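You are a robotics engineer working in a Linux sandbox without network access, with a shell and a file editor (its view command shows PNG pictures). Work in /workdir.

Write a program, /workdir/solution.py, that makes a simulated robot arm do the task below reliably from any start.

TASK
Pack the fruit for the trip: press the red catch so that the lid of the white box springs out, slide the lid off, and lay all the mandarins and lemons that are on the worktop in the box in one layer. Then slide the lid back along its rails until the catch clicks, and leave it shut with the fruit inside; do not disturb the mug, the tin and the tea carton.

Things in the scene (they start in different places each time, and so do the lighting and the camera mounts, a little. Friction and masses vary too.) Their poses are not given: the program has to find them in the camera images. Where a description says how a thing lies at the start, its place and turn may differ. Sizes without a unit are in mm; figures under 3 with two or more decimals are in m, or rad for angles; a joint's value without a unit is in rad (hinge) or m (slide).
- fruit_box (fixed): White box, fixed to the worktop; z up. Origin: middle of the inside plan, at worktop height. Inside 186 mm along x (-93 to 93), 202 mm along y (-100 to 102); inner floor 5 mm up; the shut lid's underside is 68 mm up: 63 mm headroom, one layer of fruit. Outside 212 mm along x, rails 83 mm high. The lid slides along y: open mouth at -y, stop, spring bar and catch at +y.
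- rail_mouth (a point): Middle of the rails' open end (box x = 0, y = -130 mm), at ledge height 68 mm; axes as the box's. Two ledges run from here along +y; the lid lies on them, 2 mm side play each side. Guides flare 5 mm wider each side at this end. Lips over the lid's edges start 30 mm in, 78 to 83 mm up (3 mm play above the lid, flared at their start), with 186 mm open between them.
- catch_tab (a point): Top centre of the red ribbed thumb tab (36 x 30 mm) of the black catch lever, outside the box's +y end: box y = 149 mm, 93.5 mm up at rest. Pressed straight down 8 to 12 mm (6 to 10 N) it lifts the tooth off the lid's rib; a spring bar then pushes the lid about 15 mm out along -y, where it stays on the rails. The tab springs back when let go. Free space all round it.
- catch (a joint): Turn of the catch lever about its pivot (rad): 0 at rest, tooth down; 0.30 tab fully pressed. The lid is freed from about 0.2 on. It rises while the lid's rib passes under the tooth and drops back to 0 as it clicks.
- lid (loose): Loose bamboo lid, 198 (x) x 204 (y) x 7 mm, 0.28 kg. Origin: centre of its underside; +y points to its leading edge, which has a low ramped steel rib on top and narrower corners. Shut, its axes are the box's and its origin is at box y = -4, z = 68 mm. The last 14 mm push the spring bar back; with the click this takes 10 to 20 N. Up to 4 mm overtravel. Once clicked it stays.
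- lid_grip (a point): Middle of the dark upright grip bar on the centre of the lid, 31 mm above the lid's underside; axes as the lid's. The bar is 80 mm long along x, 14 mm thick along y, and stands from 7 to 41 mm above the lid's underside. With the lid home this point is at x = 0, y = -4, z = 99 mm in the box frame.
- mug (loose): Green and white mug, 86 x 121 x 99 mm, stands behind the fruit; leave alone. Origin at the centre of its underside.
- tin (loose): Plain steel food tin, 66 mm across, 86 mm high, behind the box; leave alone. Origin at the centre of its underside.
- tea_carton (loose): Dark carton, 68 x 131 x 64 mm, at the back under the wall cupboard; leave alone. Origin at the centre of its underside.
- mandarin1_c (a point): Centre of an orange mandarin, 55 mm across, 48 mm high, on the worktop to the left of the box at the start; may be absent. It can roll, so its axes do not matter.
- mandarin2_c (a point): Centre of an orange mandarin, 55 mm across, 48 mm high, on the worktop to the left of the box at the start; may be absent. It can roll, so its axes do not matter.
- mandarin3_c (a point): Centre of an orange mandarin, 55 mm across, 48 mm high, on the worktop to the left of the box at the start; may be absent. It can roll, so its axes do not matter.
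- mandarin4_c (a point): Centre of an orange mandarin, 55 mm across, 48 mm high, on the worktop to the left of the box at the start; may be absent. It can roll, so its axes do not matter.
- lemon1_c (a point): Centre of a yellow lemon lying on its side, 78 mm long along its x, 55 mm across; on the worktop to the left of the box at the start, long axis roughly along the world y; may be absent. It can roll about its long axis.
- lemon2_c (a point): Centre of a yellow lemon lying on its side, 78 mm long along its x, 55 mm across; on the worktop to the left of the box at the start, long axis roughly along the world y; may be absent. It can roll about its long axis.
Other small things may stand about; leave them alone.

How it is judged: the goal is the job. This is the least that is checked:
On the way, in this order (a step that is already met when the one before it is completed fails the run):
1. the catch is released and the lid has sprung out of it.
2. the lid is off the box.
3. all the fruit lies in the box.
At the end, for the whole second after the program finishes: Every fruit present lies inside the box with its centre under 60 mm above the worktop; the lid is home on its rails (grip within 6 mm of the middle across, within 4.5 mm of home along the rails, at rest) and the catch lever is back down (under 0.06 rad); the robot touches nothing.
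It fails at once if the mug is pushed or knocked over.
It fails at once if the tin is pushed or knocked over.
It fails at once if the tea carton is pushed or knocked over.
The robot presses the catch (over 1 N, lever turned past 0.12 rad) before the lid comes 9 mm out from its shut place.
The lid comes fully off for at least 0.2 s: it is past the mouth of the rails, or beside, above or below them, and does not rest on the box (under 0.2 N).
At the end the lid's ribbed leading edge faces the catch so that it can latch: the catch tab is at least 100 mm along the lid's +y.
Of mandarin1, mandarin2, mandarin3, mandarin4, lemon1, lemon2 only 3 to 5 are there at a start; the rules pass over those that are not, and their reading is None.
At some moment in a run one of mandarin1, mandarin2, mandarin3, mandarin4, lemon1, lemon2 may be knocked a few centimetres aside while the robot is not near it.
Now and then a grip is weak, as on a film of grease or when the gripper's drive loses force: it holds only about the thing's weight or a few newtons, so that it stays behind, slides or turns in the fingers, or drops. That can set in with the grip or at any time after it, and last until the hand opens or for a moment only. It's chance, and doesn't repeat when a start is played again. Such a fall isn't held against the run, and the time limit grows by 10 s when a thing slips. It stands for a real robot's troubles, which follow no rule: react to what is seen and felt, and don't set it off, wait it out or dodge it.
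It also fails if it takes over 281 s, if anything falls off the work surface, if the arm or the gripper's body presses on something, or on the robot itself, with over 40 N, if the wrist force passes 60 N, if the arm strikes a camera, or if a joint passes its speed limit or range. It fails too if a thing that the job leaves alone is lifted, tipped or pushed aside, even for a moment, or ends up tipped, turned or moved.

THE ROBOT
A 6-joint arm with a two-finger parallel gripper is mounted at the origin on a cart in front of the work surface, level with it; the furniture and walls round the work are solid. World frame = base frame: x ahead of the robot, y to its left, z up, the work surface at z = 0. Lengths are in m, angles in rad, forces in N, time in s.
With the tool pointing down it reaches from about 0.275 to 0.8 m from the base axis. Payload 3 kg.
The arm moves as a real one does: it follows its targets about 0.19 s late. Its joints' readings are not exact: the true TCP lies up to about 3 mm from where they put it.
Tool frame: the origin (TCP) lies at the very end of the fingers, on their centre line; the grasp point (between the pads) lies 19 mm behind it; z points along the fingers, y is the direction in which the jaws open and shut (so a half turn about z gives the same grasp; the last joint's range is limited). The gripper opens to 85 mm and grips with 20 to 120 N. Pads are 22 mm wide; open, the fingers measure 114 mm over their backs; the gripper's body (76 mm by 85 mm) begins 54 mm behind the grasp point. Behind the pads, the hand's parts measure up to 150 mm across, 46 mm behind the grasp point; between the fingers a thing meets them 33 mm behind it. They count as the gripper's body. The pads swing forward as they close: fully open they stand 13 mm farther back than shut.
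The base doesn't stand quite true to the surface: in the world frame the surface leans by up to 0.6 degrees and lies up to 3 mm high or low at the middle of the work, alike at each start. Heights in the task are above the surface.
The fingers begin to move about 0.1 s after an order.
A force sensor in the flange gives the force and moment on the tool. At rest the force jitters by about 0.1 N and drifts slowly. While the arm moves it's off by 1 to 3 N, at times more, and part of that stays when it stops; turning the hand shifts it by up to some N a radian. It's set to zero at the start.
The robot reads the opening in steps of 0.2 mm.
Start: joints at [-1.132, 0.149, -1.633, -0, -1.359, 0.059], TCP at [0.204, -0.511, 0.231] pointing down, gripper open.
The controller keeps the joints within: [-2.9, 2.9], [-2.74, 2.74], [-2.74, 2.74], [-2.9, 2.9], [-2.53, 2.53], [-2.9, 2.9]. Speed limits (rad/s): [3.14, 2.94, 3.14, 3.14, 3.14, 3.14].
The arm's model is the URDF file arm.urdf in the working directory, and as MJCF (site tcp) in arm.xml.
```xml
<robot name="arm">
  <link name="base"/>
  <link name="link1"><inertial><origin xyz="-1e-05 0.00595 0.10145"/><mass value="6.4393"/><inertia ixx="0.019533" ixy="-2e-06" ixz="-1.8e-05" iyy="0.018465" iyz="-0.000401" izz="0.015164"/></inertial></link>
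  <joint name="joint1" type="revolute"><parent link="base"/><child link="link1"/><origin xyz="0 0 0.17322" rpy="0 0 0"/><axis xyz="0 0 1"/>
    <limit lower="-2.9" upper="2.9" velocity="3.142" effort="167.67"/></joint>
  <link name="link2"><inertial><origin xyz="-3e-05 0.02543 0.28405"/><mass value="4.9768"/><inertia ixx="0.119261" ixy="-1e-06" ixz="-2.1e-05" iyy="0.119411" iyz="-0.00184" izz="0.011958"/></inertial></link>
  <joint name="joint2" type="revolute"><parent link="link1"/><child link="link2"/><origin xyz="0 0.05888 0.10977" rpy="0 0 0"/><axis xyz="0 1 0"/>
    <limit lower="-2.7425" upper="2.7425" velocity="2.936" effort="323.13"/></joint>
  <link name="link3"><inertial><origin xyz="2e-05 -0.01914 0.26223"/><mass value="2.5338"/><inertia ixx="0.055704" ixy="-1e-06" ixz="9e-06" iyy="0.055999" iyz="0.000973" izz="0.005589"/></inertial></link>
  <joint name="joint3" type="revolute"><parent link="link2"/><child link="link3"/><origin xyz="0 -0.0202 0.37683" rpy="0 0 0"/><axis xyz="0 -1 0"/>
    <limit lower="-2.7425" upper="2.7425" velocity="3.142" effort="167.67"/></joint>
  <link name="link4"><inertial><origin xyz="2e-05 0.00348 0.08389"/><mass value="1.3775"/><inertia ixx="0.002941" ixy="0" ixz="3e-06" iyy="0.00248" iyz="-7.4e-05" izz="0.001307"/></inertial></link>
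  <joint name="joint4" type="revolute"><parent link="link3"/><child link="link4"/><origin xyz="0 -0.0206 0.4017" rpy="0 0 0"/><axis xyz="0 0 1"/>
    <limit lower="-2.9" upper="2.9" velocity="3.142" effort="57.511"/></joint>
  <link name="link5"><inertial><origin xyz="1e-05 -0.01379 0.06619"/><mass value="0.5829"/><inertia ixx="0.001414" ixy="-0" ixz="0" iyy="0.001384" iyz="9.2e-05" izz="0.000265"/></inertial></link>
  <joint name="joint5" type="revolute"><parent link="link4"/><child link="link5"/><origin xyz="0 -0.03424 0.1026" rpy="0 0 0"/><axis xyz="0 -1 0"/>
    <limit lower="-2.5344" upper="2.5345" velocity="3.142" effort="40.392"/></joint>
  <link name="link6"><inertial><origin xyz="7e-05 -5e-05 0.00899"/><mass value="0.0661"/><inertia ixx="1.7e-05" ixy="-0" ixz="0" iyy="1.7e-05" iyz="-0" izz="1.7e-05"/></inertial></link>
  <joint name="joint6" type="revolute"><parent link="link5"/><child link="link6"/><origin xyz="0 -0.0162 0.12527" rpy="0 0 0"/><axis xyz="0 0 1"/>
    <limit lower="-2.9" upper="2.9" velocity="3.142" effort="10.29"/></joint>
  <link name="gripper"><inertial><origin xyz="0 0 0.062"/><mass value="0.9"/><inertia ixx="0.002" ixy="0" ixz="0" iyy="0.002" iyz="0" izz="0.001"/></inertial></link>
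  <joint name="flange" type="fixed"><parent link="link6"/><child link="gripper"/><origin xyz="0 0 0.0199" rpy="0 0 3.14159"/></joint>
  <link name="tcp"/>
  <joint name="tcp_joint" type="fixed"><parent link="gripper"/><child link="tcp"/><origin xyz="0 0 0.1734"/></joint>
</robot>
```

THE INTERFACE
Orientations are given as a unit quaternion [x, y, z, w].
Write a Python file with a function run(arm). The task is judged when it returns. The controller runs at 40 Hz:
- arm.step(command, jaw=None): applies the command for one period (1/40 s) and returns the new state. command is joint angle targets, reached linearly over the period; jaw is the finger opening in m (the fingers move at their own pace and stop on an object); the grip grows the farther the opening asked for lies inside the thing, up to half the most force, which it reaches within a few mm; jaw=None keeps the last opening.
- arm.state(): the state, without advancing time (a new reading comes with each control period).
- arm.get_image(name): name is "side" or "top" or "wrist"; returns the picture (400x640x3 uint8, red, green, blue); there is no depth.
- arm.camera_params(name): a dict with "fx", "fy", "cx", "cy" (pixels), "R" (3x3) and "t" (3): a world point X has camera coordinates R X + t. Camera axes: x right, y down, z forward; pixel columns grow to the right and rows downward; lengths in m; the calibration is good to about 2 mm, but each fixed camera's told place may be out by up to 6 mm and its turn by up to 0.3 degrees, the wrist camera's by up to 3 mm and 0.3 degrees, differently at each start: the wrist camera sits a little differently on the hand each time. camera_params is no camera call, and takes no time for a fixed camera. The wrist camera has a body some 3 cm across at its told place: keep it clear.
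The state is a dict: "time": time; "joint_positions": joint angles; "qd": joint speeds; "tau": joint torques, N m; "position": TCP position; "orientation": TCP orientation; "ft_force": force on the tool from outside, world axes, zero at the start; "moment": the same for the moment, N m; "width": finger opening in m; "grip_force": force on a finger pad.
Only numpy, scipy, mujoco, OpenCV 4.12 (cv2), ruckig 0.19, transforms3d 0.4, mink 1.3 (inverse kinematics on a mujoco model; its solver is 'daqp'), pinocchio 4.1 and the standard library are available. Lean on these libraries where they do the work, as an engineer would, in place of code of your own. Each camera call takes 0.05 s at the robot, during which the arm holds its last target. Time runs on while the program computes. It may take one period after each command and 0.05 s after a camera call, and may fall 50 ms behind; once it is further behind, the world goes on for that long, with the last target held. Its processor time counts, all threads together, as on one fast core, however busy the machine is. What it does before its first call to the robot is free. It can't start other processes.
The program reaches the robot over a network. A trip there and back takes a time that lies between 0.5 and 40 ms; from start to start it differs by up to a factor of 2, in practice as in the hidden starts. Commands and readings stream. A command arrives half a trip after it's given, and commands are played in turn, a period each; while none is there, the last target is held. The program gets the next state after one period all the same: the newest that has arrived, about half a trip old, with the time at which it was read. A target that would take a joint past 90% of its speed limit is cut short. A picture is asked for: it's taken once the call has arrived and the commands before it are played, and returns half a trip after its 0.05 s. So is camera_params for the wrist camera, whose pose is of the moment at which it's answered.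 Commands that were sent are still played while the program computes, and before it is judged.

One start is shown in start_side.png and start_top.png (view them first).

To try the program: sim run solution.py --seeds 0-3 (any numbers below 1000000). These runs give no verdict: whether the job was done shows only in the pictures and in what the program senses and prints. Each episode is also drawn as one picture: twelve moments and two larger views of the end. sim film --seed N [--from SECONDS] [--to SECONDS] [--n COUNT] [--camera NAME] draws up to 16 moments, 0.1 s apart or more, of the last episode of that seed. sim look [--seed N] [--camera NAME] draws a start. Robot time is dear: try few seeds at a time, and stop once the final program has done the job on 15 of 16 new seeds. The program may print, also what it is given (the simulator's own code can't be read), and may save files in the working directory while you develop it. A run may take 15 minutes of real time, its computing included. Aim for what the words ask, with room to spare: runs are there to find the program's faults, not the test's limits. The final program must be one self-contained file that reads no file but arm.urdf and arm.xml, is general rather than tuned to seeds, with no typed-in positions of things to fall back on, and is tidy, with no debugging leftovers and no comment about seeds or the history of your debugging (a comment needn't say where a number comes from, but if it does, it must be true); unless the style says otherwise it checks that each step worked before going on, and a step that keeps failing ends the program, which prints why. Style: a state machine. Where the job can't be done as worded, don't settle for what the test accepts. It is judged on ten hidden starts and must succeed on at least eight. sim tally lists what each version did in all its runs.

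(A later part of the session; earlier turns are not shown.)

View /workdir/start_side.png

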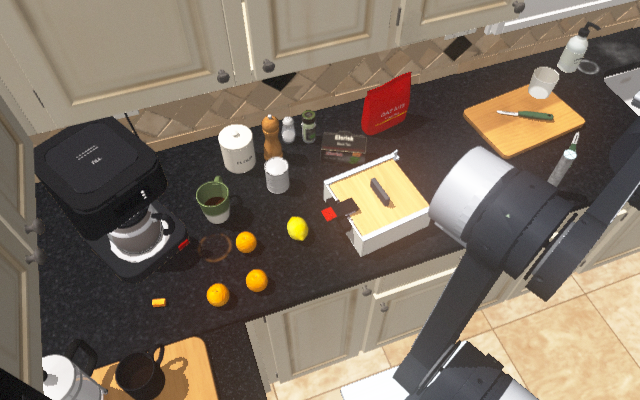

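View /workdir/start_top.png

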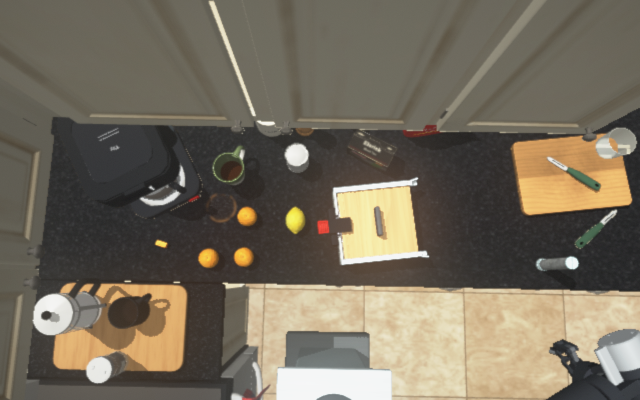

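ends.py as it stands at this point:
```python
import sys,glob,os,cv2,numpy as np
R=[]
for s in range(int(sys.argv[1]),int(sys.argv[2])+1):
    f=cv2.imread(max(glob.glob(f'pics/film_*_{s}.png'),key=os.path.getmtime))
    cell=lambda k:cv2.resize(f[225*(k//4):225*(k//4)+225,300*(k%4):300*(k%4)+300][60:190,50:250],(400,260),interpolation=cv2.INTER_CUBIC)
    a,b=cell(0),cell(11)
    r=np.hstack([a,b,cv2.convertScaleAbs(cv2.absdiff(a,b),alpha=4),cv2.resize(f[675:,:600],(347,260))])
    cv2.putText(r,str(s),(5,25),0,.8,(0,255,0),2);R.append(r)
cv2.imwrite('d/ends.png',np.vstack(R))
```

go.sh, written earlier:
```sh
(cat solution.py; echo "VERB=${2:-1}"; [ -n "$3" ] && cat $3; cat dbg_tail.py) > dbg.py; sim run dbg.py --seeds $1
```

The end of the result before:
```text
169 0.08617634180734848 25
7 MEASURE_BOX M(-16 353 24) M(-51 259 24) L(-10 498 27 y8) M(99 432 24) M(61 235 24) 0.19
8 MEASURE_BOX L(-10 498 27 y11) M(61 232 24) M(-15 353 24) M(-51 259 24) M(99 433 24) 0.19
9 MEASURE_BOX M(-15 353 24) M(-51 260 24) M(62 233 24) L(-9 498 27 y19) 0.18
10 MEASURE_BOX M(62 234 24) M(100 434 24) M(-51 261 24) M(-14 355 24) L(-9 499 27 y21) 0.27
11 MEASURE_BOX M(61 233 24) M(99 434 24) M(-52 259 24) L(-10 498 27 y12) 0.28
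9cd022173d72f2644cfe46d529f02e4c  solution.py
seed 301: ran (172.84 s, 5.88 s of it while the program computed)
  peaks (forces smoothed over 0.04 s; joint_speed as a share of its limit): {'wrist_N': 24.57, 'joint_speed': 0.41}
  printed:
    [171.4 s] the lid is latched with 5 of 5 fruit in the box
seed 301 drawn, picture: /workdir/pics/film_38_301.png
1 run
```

```bash
cd /workdir; sim run solution.py --seeds 400-407 | tee d/b3.txt | grep -v -e drawn -e printed; python3 ends.py 400 407
```

View /workdir/d/ends.png

```text
seed 400: ran (125.02 s, 3.63 s of it while the program computed)
  peaks (forces smoothed over 0.04 s; joint_speed as a share of its limit): {'wrist_N': 25.0, 'joint_speed': 0.41}
    [123.6 s] the lid is latched with 3 of 3 fruit in the box
seed 401: ran (165.3 s, 5.63 s of it while the program computed)
  peaks (forces smoothed over 0.04 s; joint_speed as a share of its limit): {'wrist_N': 25.5, 'joint_speed': 0.41}
    [163.9 s] the lid is latched with 5 of 5 fruit in the box
seed 402: ran (124.27 s, 2.94 s of it while the program computed)
  peaks (forces smoothed over 0.04 s; joint_speed as a share of its limit): {'wrist_N': 24.66, 'joint_speed': 0.41}
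    [122.8 s] the lid is latched with 3 of 3 fruit in the box
seed 403: ran (161.55 s, 5.7 s of it while the program computed)
  peaks (forces smoothed over 0.04 s; joint_speed as a share of its limit): {'wrist_N': 24.8, 'joint_speed': 0.41}
    [160.1 s] the lid is latched with 5 of 5 fruit in the box
seed 404: ran (126.42 s, 4.31 s of it while the program computed)
  peaks (forces smoothed over 0.04 s; joint_speed as a share of its limit): {'wrist_N': 24.97, 'joint_speed': 0.41}
    [125.0 s] the lid is latched with 3 of 3 fruit in the box
seed 405: ran (176.11 s, 5.07 s of it while the program computed)
  peaks (forces smoothed over 0.04 s; joint_speed as a share of its limit): {'wrist_N': 24.41, 'joint_speed': 0.54}
    [143.5 s] ENTER_RAILS failed: the lid has slipped in the fingers
    [174.7 s] the lid is latched with 4 of 4 fruit in the box
seed 406: ran (145.47 s, 4.42 s of it while the program computed)
  peaks (forces smoothed over 0.04 s; joint_speed as a share of its limit): {'wrist_N': 24.2, 'joint_speed': 0.41}
    [144.0 s] the lid is latched with 4 of 4 fruit in the box
seed 407: ran (201.5 s, 7.81 s of it while the program computed)
  peaks (forces smoothed over 0.04 s; joint_speed as a share of its limit): {'wrist_N': 21.89, 'joint_speed': 0.41}
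    [168.2 s] ENTER_RAILS failed: the hand met something on its way
    [200.1 s] the lid is latched with 5 of 5 fruit in the box
8 run
```

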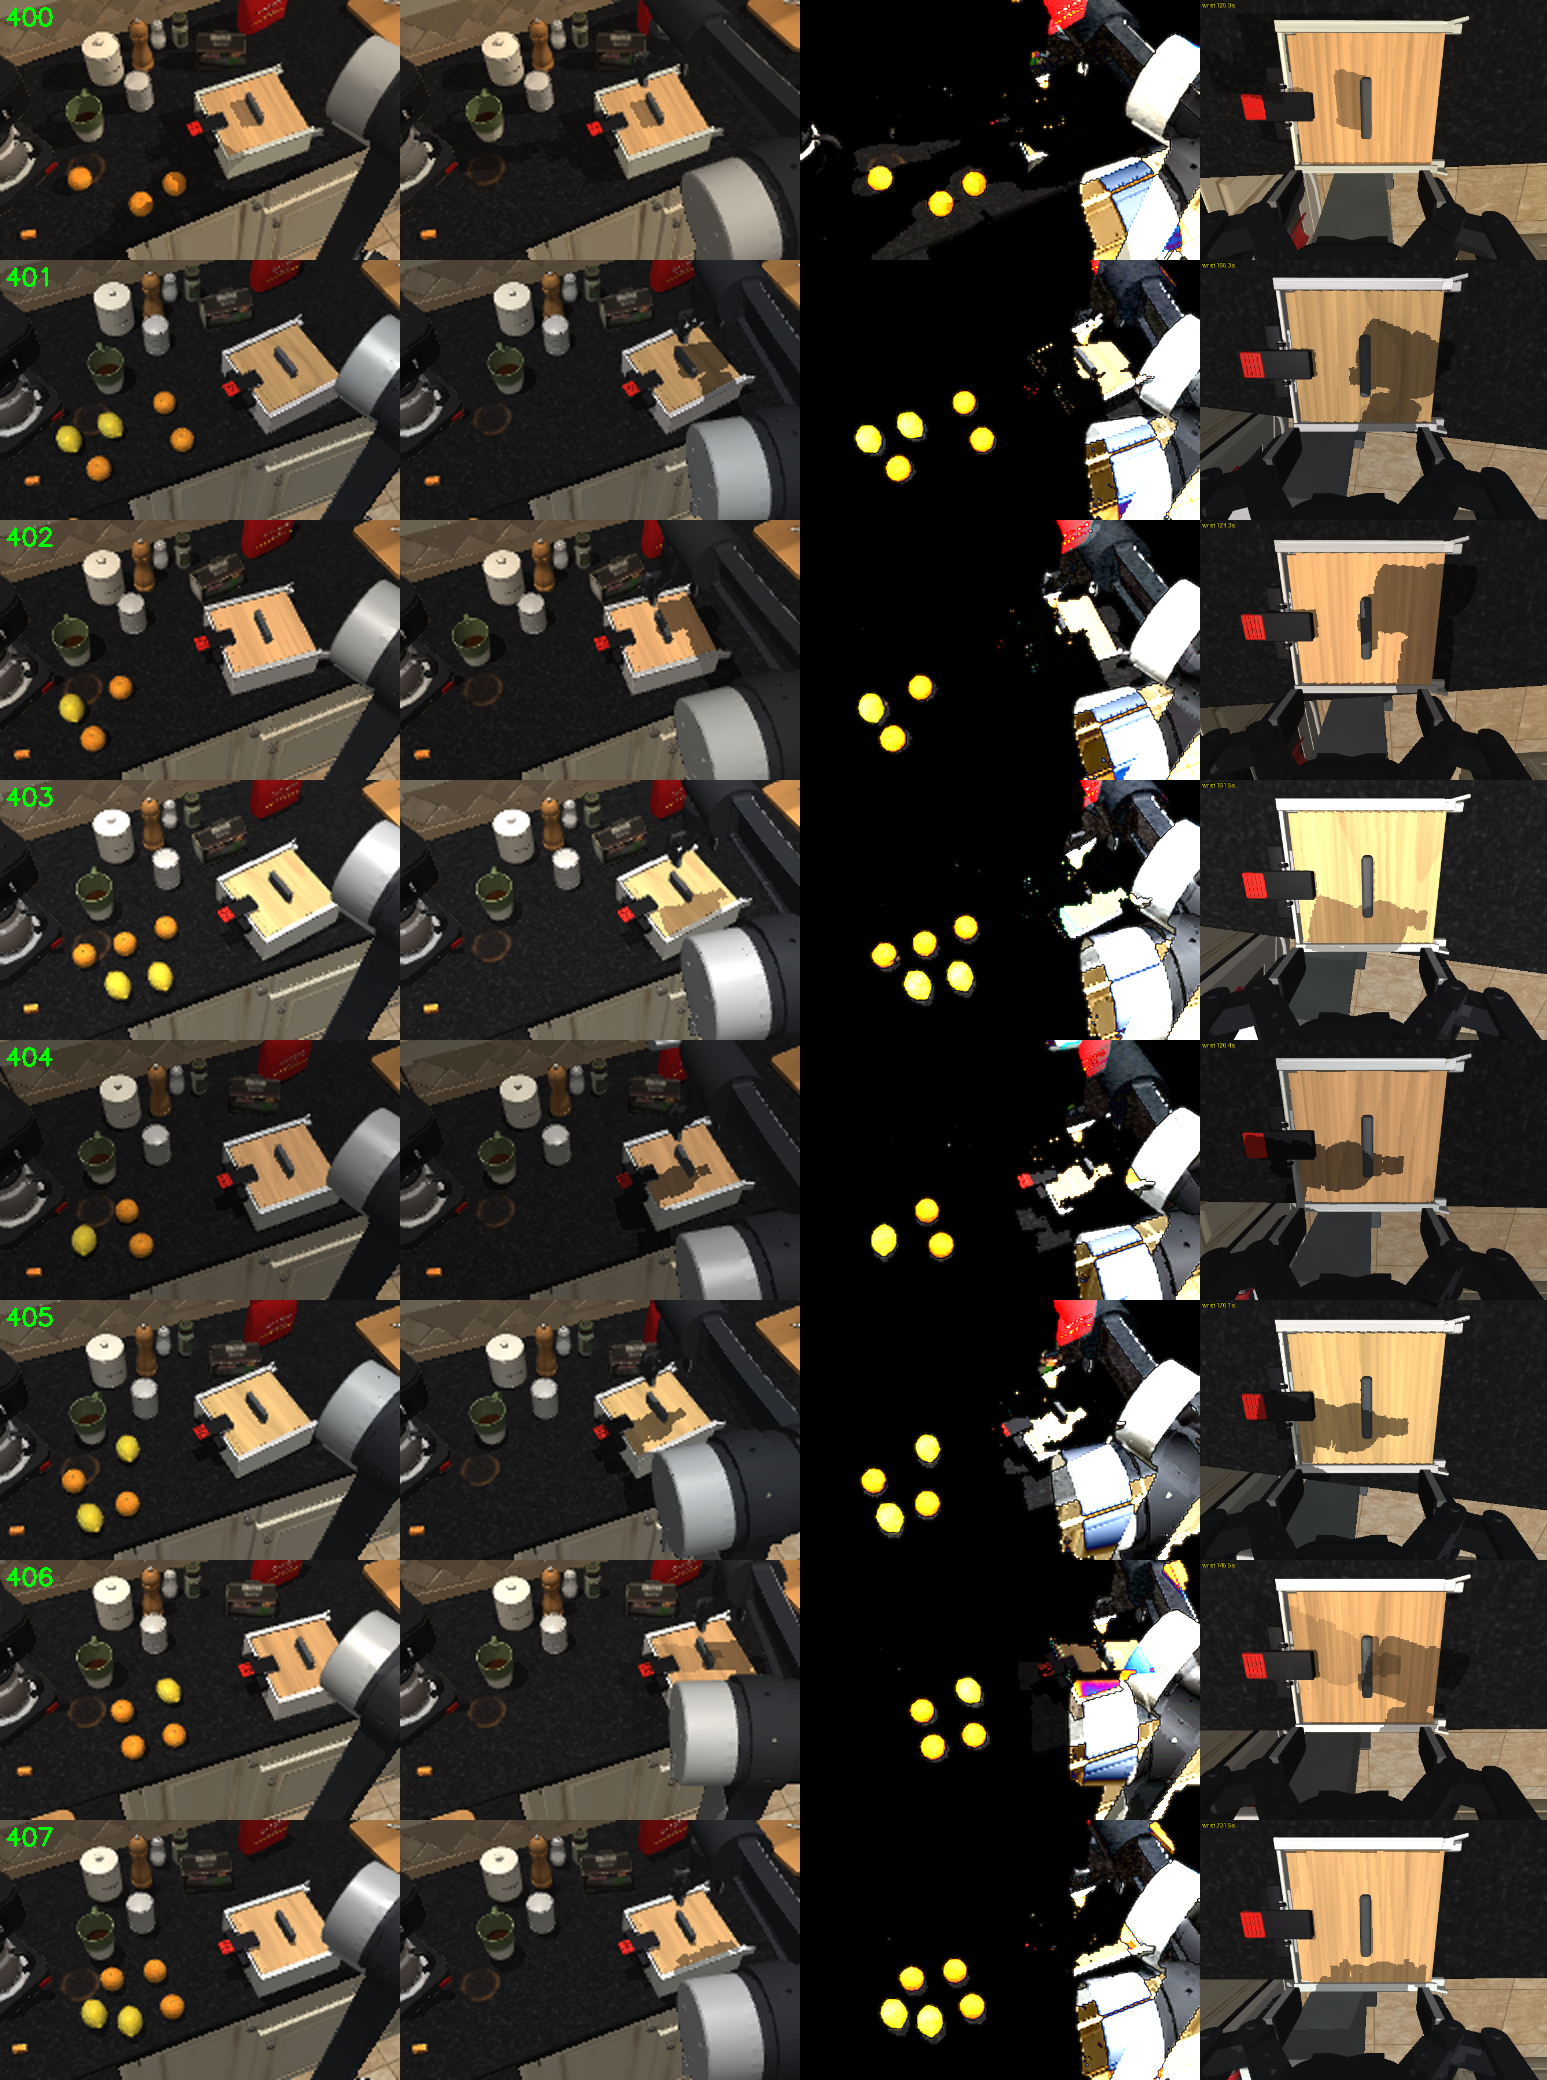

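```bash
cd /workdir; a=$(sim film --seed 405 --from 139 --to 144 --n 6 --camera wrist | awk '{print $NF}'); b=$(sim film --seed 407 --from 162 --to 168.5 --n 6 --camera wrist | awk '{print $NF}'); python3 -c "
import cv2,numpy as np
cv2.imwrite('d/a.png',np.vstack([cv2.imread('$a'),cv2.imread('$b')]))"; sim run solution.py --seeds 408-415 | tee d/b4.txt | grep -v -e drawn -e printed; python3 ends.py 408 415
```

View /workdir/d/a.png

View /workdir/d/ends.png

```text
seed 408: ran (160.89 s, 6.17 s of it while the program computed)
  peaks (forces smoothed over 0.04 s; joint_speed as a share of its limit): {'wrist_N': 22.7, 'joint_speed': 0.5}
    [159.5 s] the lid is latched with 5 of 5 fruit in the box
seed 409: ran (161.58 s, 6.0 s of it while the program computed)
  peaks (forces smoothed over 0.04 s; joint_speed as a share of its limit): {'wrist_N': 24.66, 'joint_speed': 0.41}
    [160.2 s] the lid is latched with 5 of 5 fruit in the box
seed 410: ran (144.49 s, 4.53 s of it while the program computed)
  peaks (forces smoothed over 0.04 s; joint_speed as a share of its limit): {'wrist_N': 23.71, 'joint_speed': 0.41}
    [143.1 s] the lid is latched with 4 of 4 fruit in the box
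seed 411: ran (133.06 s, 3.08 s of it while the program computed)
  peaks (forces smoothed over 0.04 s; joint_speed as a share of its limit): {'wrist_N': 24.38, 'joint_speed': 0.41}
    [ 24.6 s] DRAW_LID failed: the grip on the lid has gone weak
    [131.6 s] the lid is latched with 3 of 3 fruit in the box
seed 412: ran (144.5 s, 4.89 s of it while the program computed)
  peaks (forces smoothed over 0.04 s; joint_speed as a share of its limit): {'wrist_N': 23.71, 'joint_speed': 0.53}
    [143.1 s] the lid is latched with 3 of 3 fruit in the box
seed 413: ran (124.58 s, 2.63 s of it while the program computed)
  peaks (forces smoothed over 0.04 s; joint_speed as a share of its limit): {'wrist_N': 24.05, 'joint_speed': 0.41}
    [123.1 s] the lid is latched with 3 of 3 fruit in the box
seed 414: ran (161.57 s, 5.46 s of it while the program computed)
  peaks (forces smoothed over 0.04 s; joint_speed as a share of its limit): {'wrist_N': 24.89, 'joint_speed': 0.47}
    [160.1 s] the lid is latched with 5 of 5 fruit in the box
seed 415: ran (163.8 s, 5.54 s of it while the program computed)
  peaks (forces smoothed over 0.04 s; joint_speed as a share of its limit): {'wrist_N': 24.74, 'joint_speed': 0.41}
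    [ 73.8 s] PICK_FRUIT failed: the grip on the fruit has gone weak
    [162.4 s] the lid is latched with 4 of 4 fruit in the box
8 run
```

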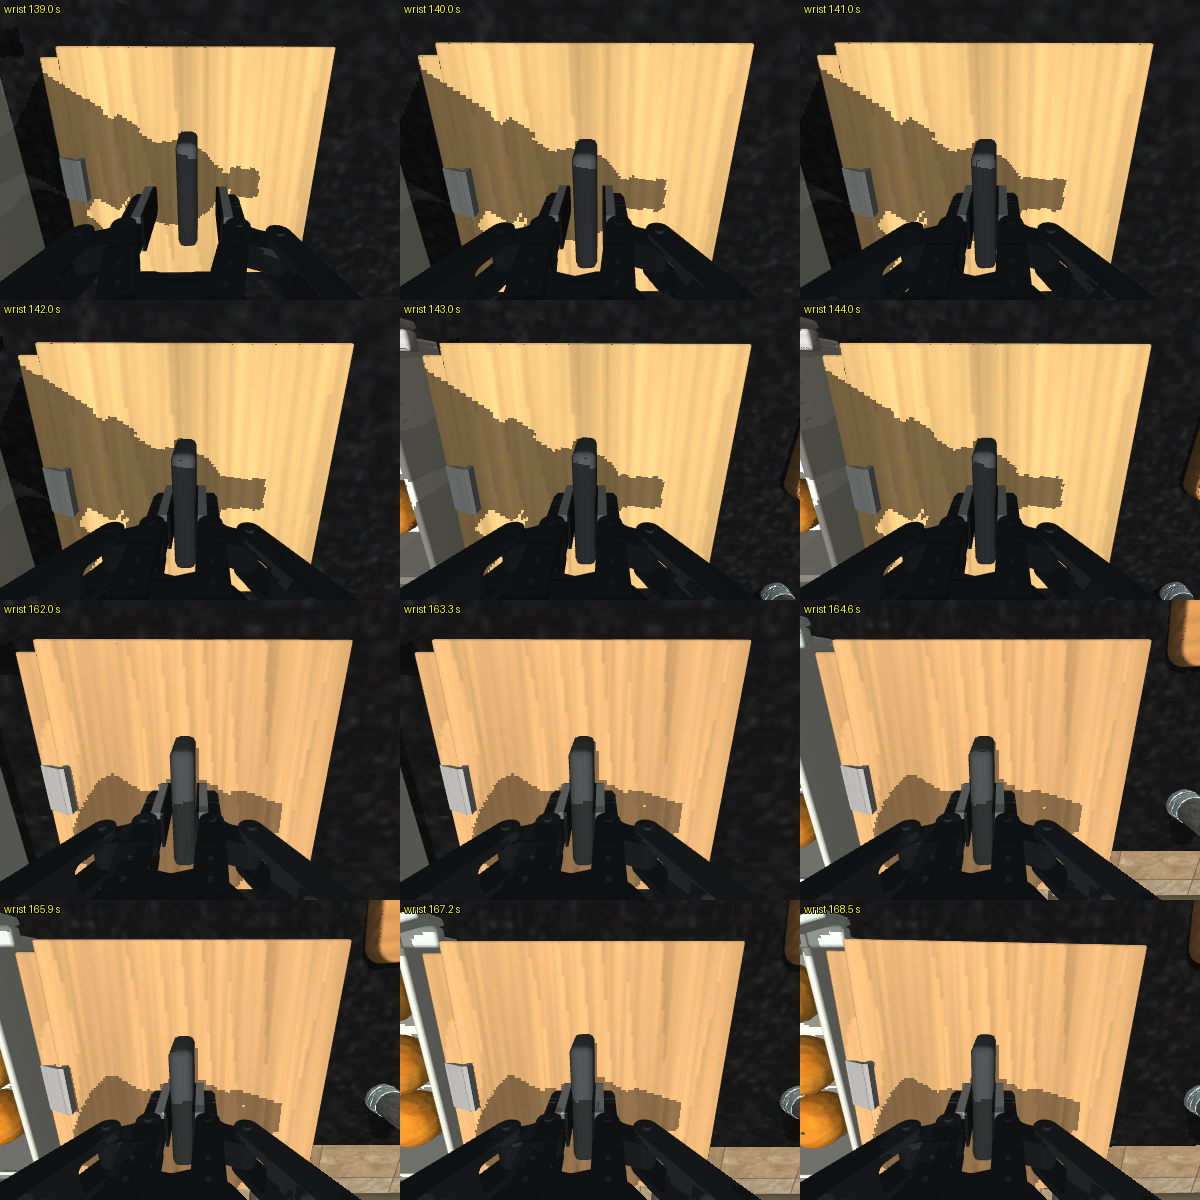

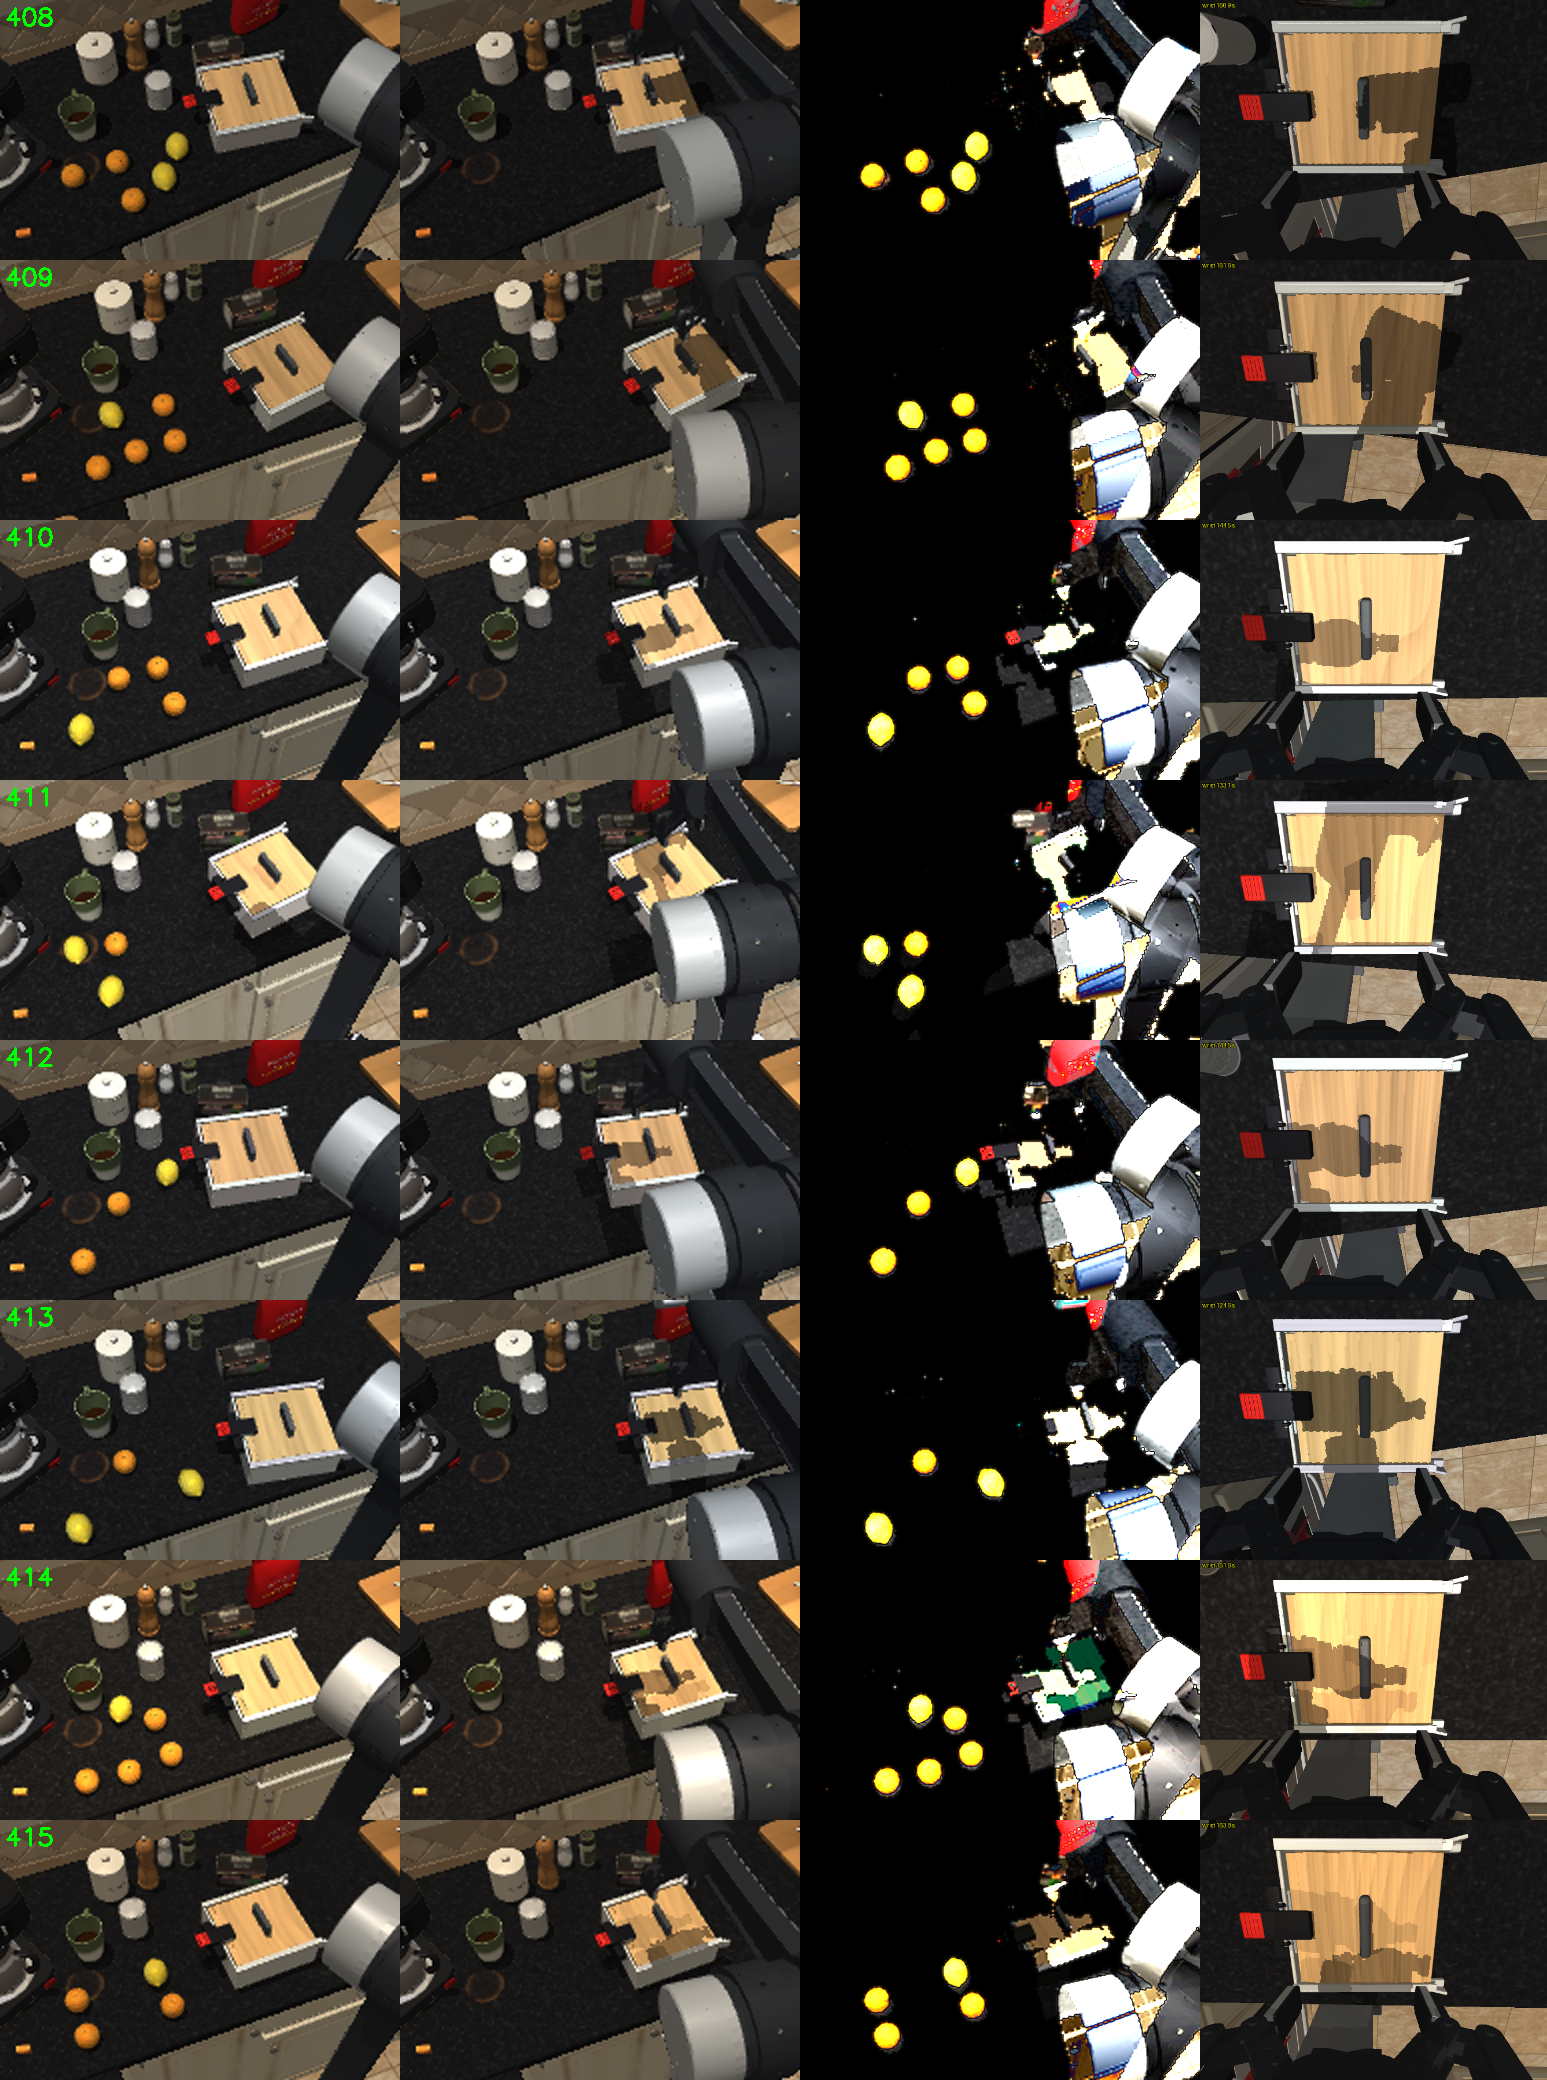

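```bash
cd /workdir; md5sum solution.py; grep -n -i -E "seed|debug|pickle|imwrite|open\(" solution.py; python3 - <<'E'
import ast,re
s=open('solution.py').read();t=ast.parse(s)
N={n.name for n in ast.walk(t) if isinstance(n,(ast.FunctionDef,ast.ClassDef))}|{n.id for n in ast.walk(t) if isinstance(n,ast.Name)}|{a.asname or a.name for n in ast.walk(t) if isinstance(n,(ast.Import,ast.ImportFrom)) for a in n.names}
print('used once:',[n for n in N if len(re.findall(r'\b'+n+r'\b',s))==1],len(s.splitlines()))
E
mkdir -p dev; mv t[0-9]*.py p[01].py inj*.py dbg*.py mo.py u.py vis.py v3.py ed.py ends.py sh.py lg.py go.sh d dev/; ls; sim tally | tail -25
```

```text
9cd022173d72f2644cfe46d529f02e4c  solution.py
used once: ['free_fruit', 'grasp_lid', 'park_lid', 'print', 'place_fruit', 'enter_rails', 'filter', 'push_home', 'survey', 'press_catch', 'getattr', 'check_shut', 'take_stock', 'pick_fruit', 'bool', 'measure_box', 'Exception', 'ROLL', 'draw_lid', 'staticmethod'] 1439
arm.urdf
arm.xml
dev
pics
solution.py
start_side.png
start_top.png
versions 1-5: 5 runs
version 6, dbg.py: 1 runs, on seeds 22; peak wrist force 37 N, highest fall 0 mm, largest shift of a thing to be left alone 0 mm
version 7, dbg.py: 1 runs, on seeds 22; peak wrist force 15 N, highest fall 0 mm, largest shift of a thing to be left alone 0 mm
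version 8, dbg.py: 2 runs, on seeds 22-23; peak wrist force 22 N, highest fall 1 mm, largest shift of a thing to be left alone 0 mm
version 9, dbg.py: 1 runs, on seeds 26; peak wrist force 17 N, highest fall 667 mm, largest shift of a thing to be left alone 0 mm
version 10, dbg.py: 1 runs, on seeds 37; peak wrist force 36 N, highest fall 52 mm, largest shift of a thing to be left alone 0 mm
version 11, solution.py: 6 runs, on seeds 100-105; peak wrist force 26 N, highest fall 11 mm, largest shift of a thing to be left alone 0 mm
version 12, dbg.py: 1 runs, on seeds 101; peak wrist force 24 N, highest fall 1 mm, largest shift of a thing to be left alone 0 mm
version 13, solution.py: 8 runs, on seeds 200-207; peak wrist force 26 N, highest fall 1 mm, largest shift of a thing to be left alone 0 mm
version 14, dbg.py: 2 runs, on seeds 205,207; peak wrist force 25 N, highest fall 0 mm, largest shift of a thing to be left alone 0 mm
version 15, solution.py: 8 runs, on seeds 300-307; peak wrist force 26 N, highest fall 1 mm, largest shift of a thing to be left alone 0 mm
version 16, dbg.py: 1 runs, on seeds 301; peak wrist force 1 N, highest fall 0 mm, largest shift of a thing to be left alone 0 mm
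version 17, solution.py as it stands: 17 runs, on seeds 301,400-415; peak wrist force 26 N, highest fall 1 mm, largest shift of a thing to be left alone 0 mm
```

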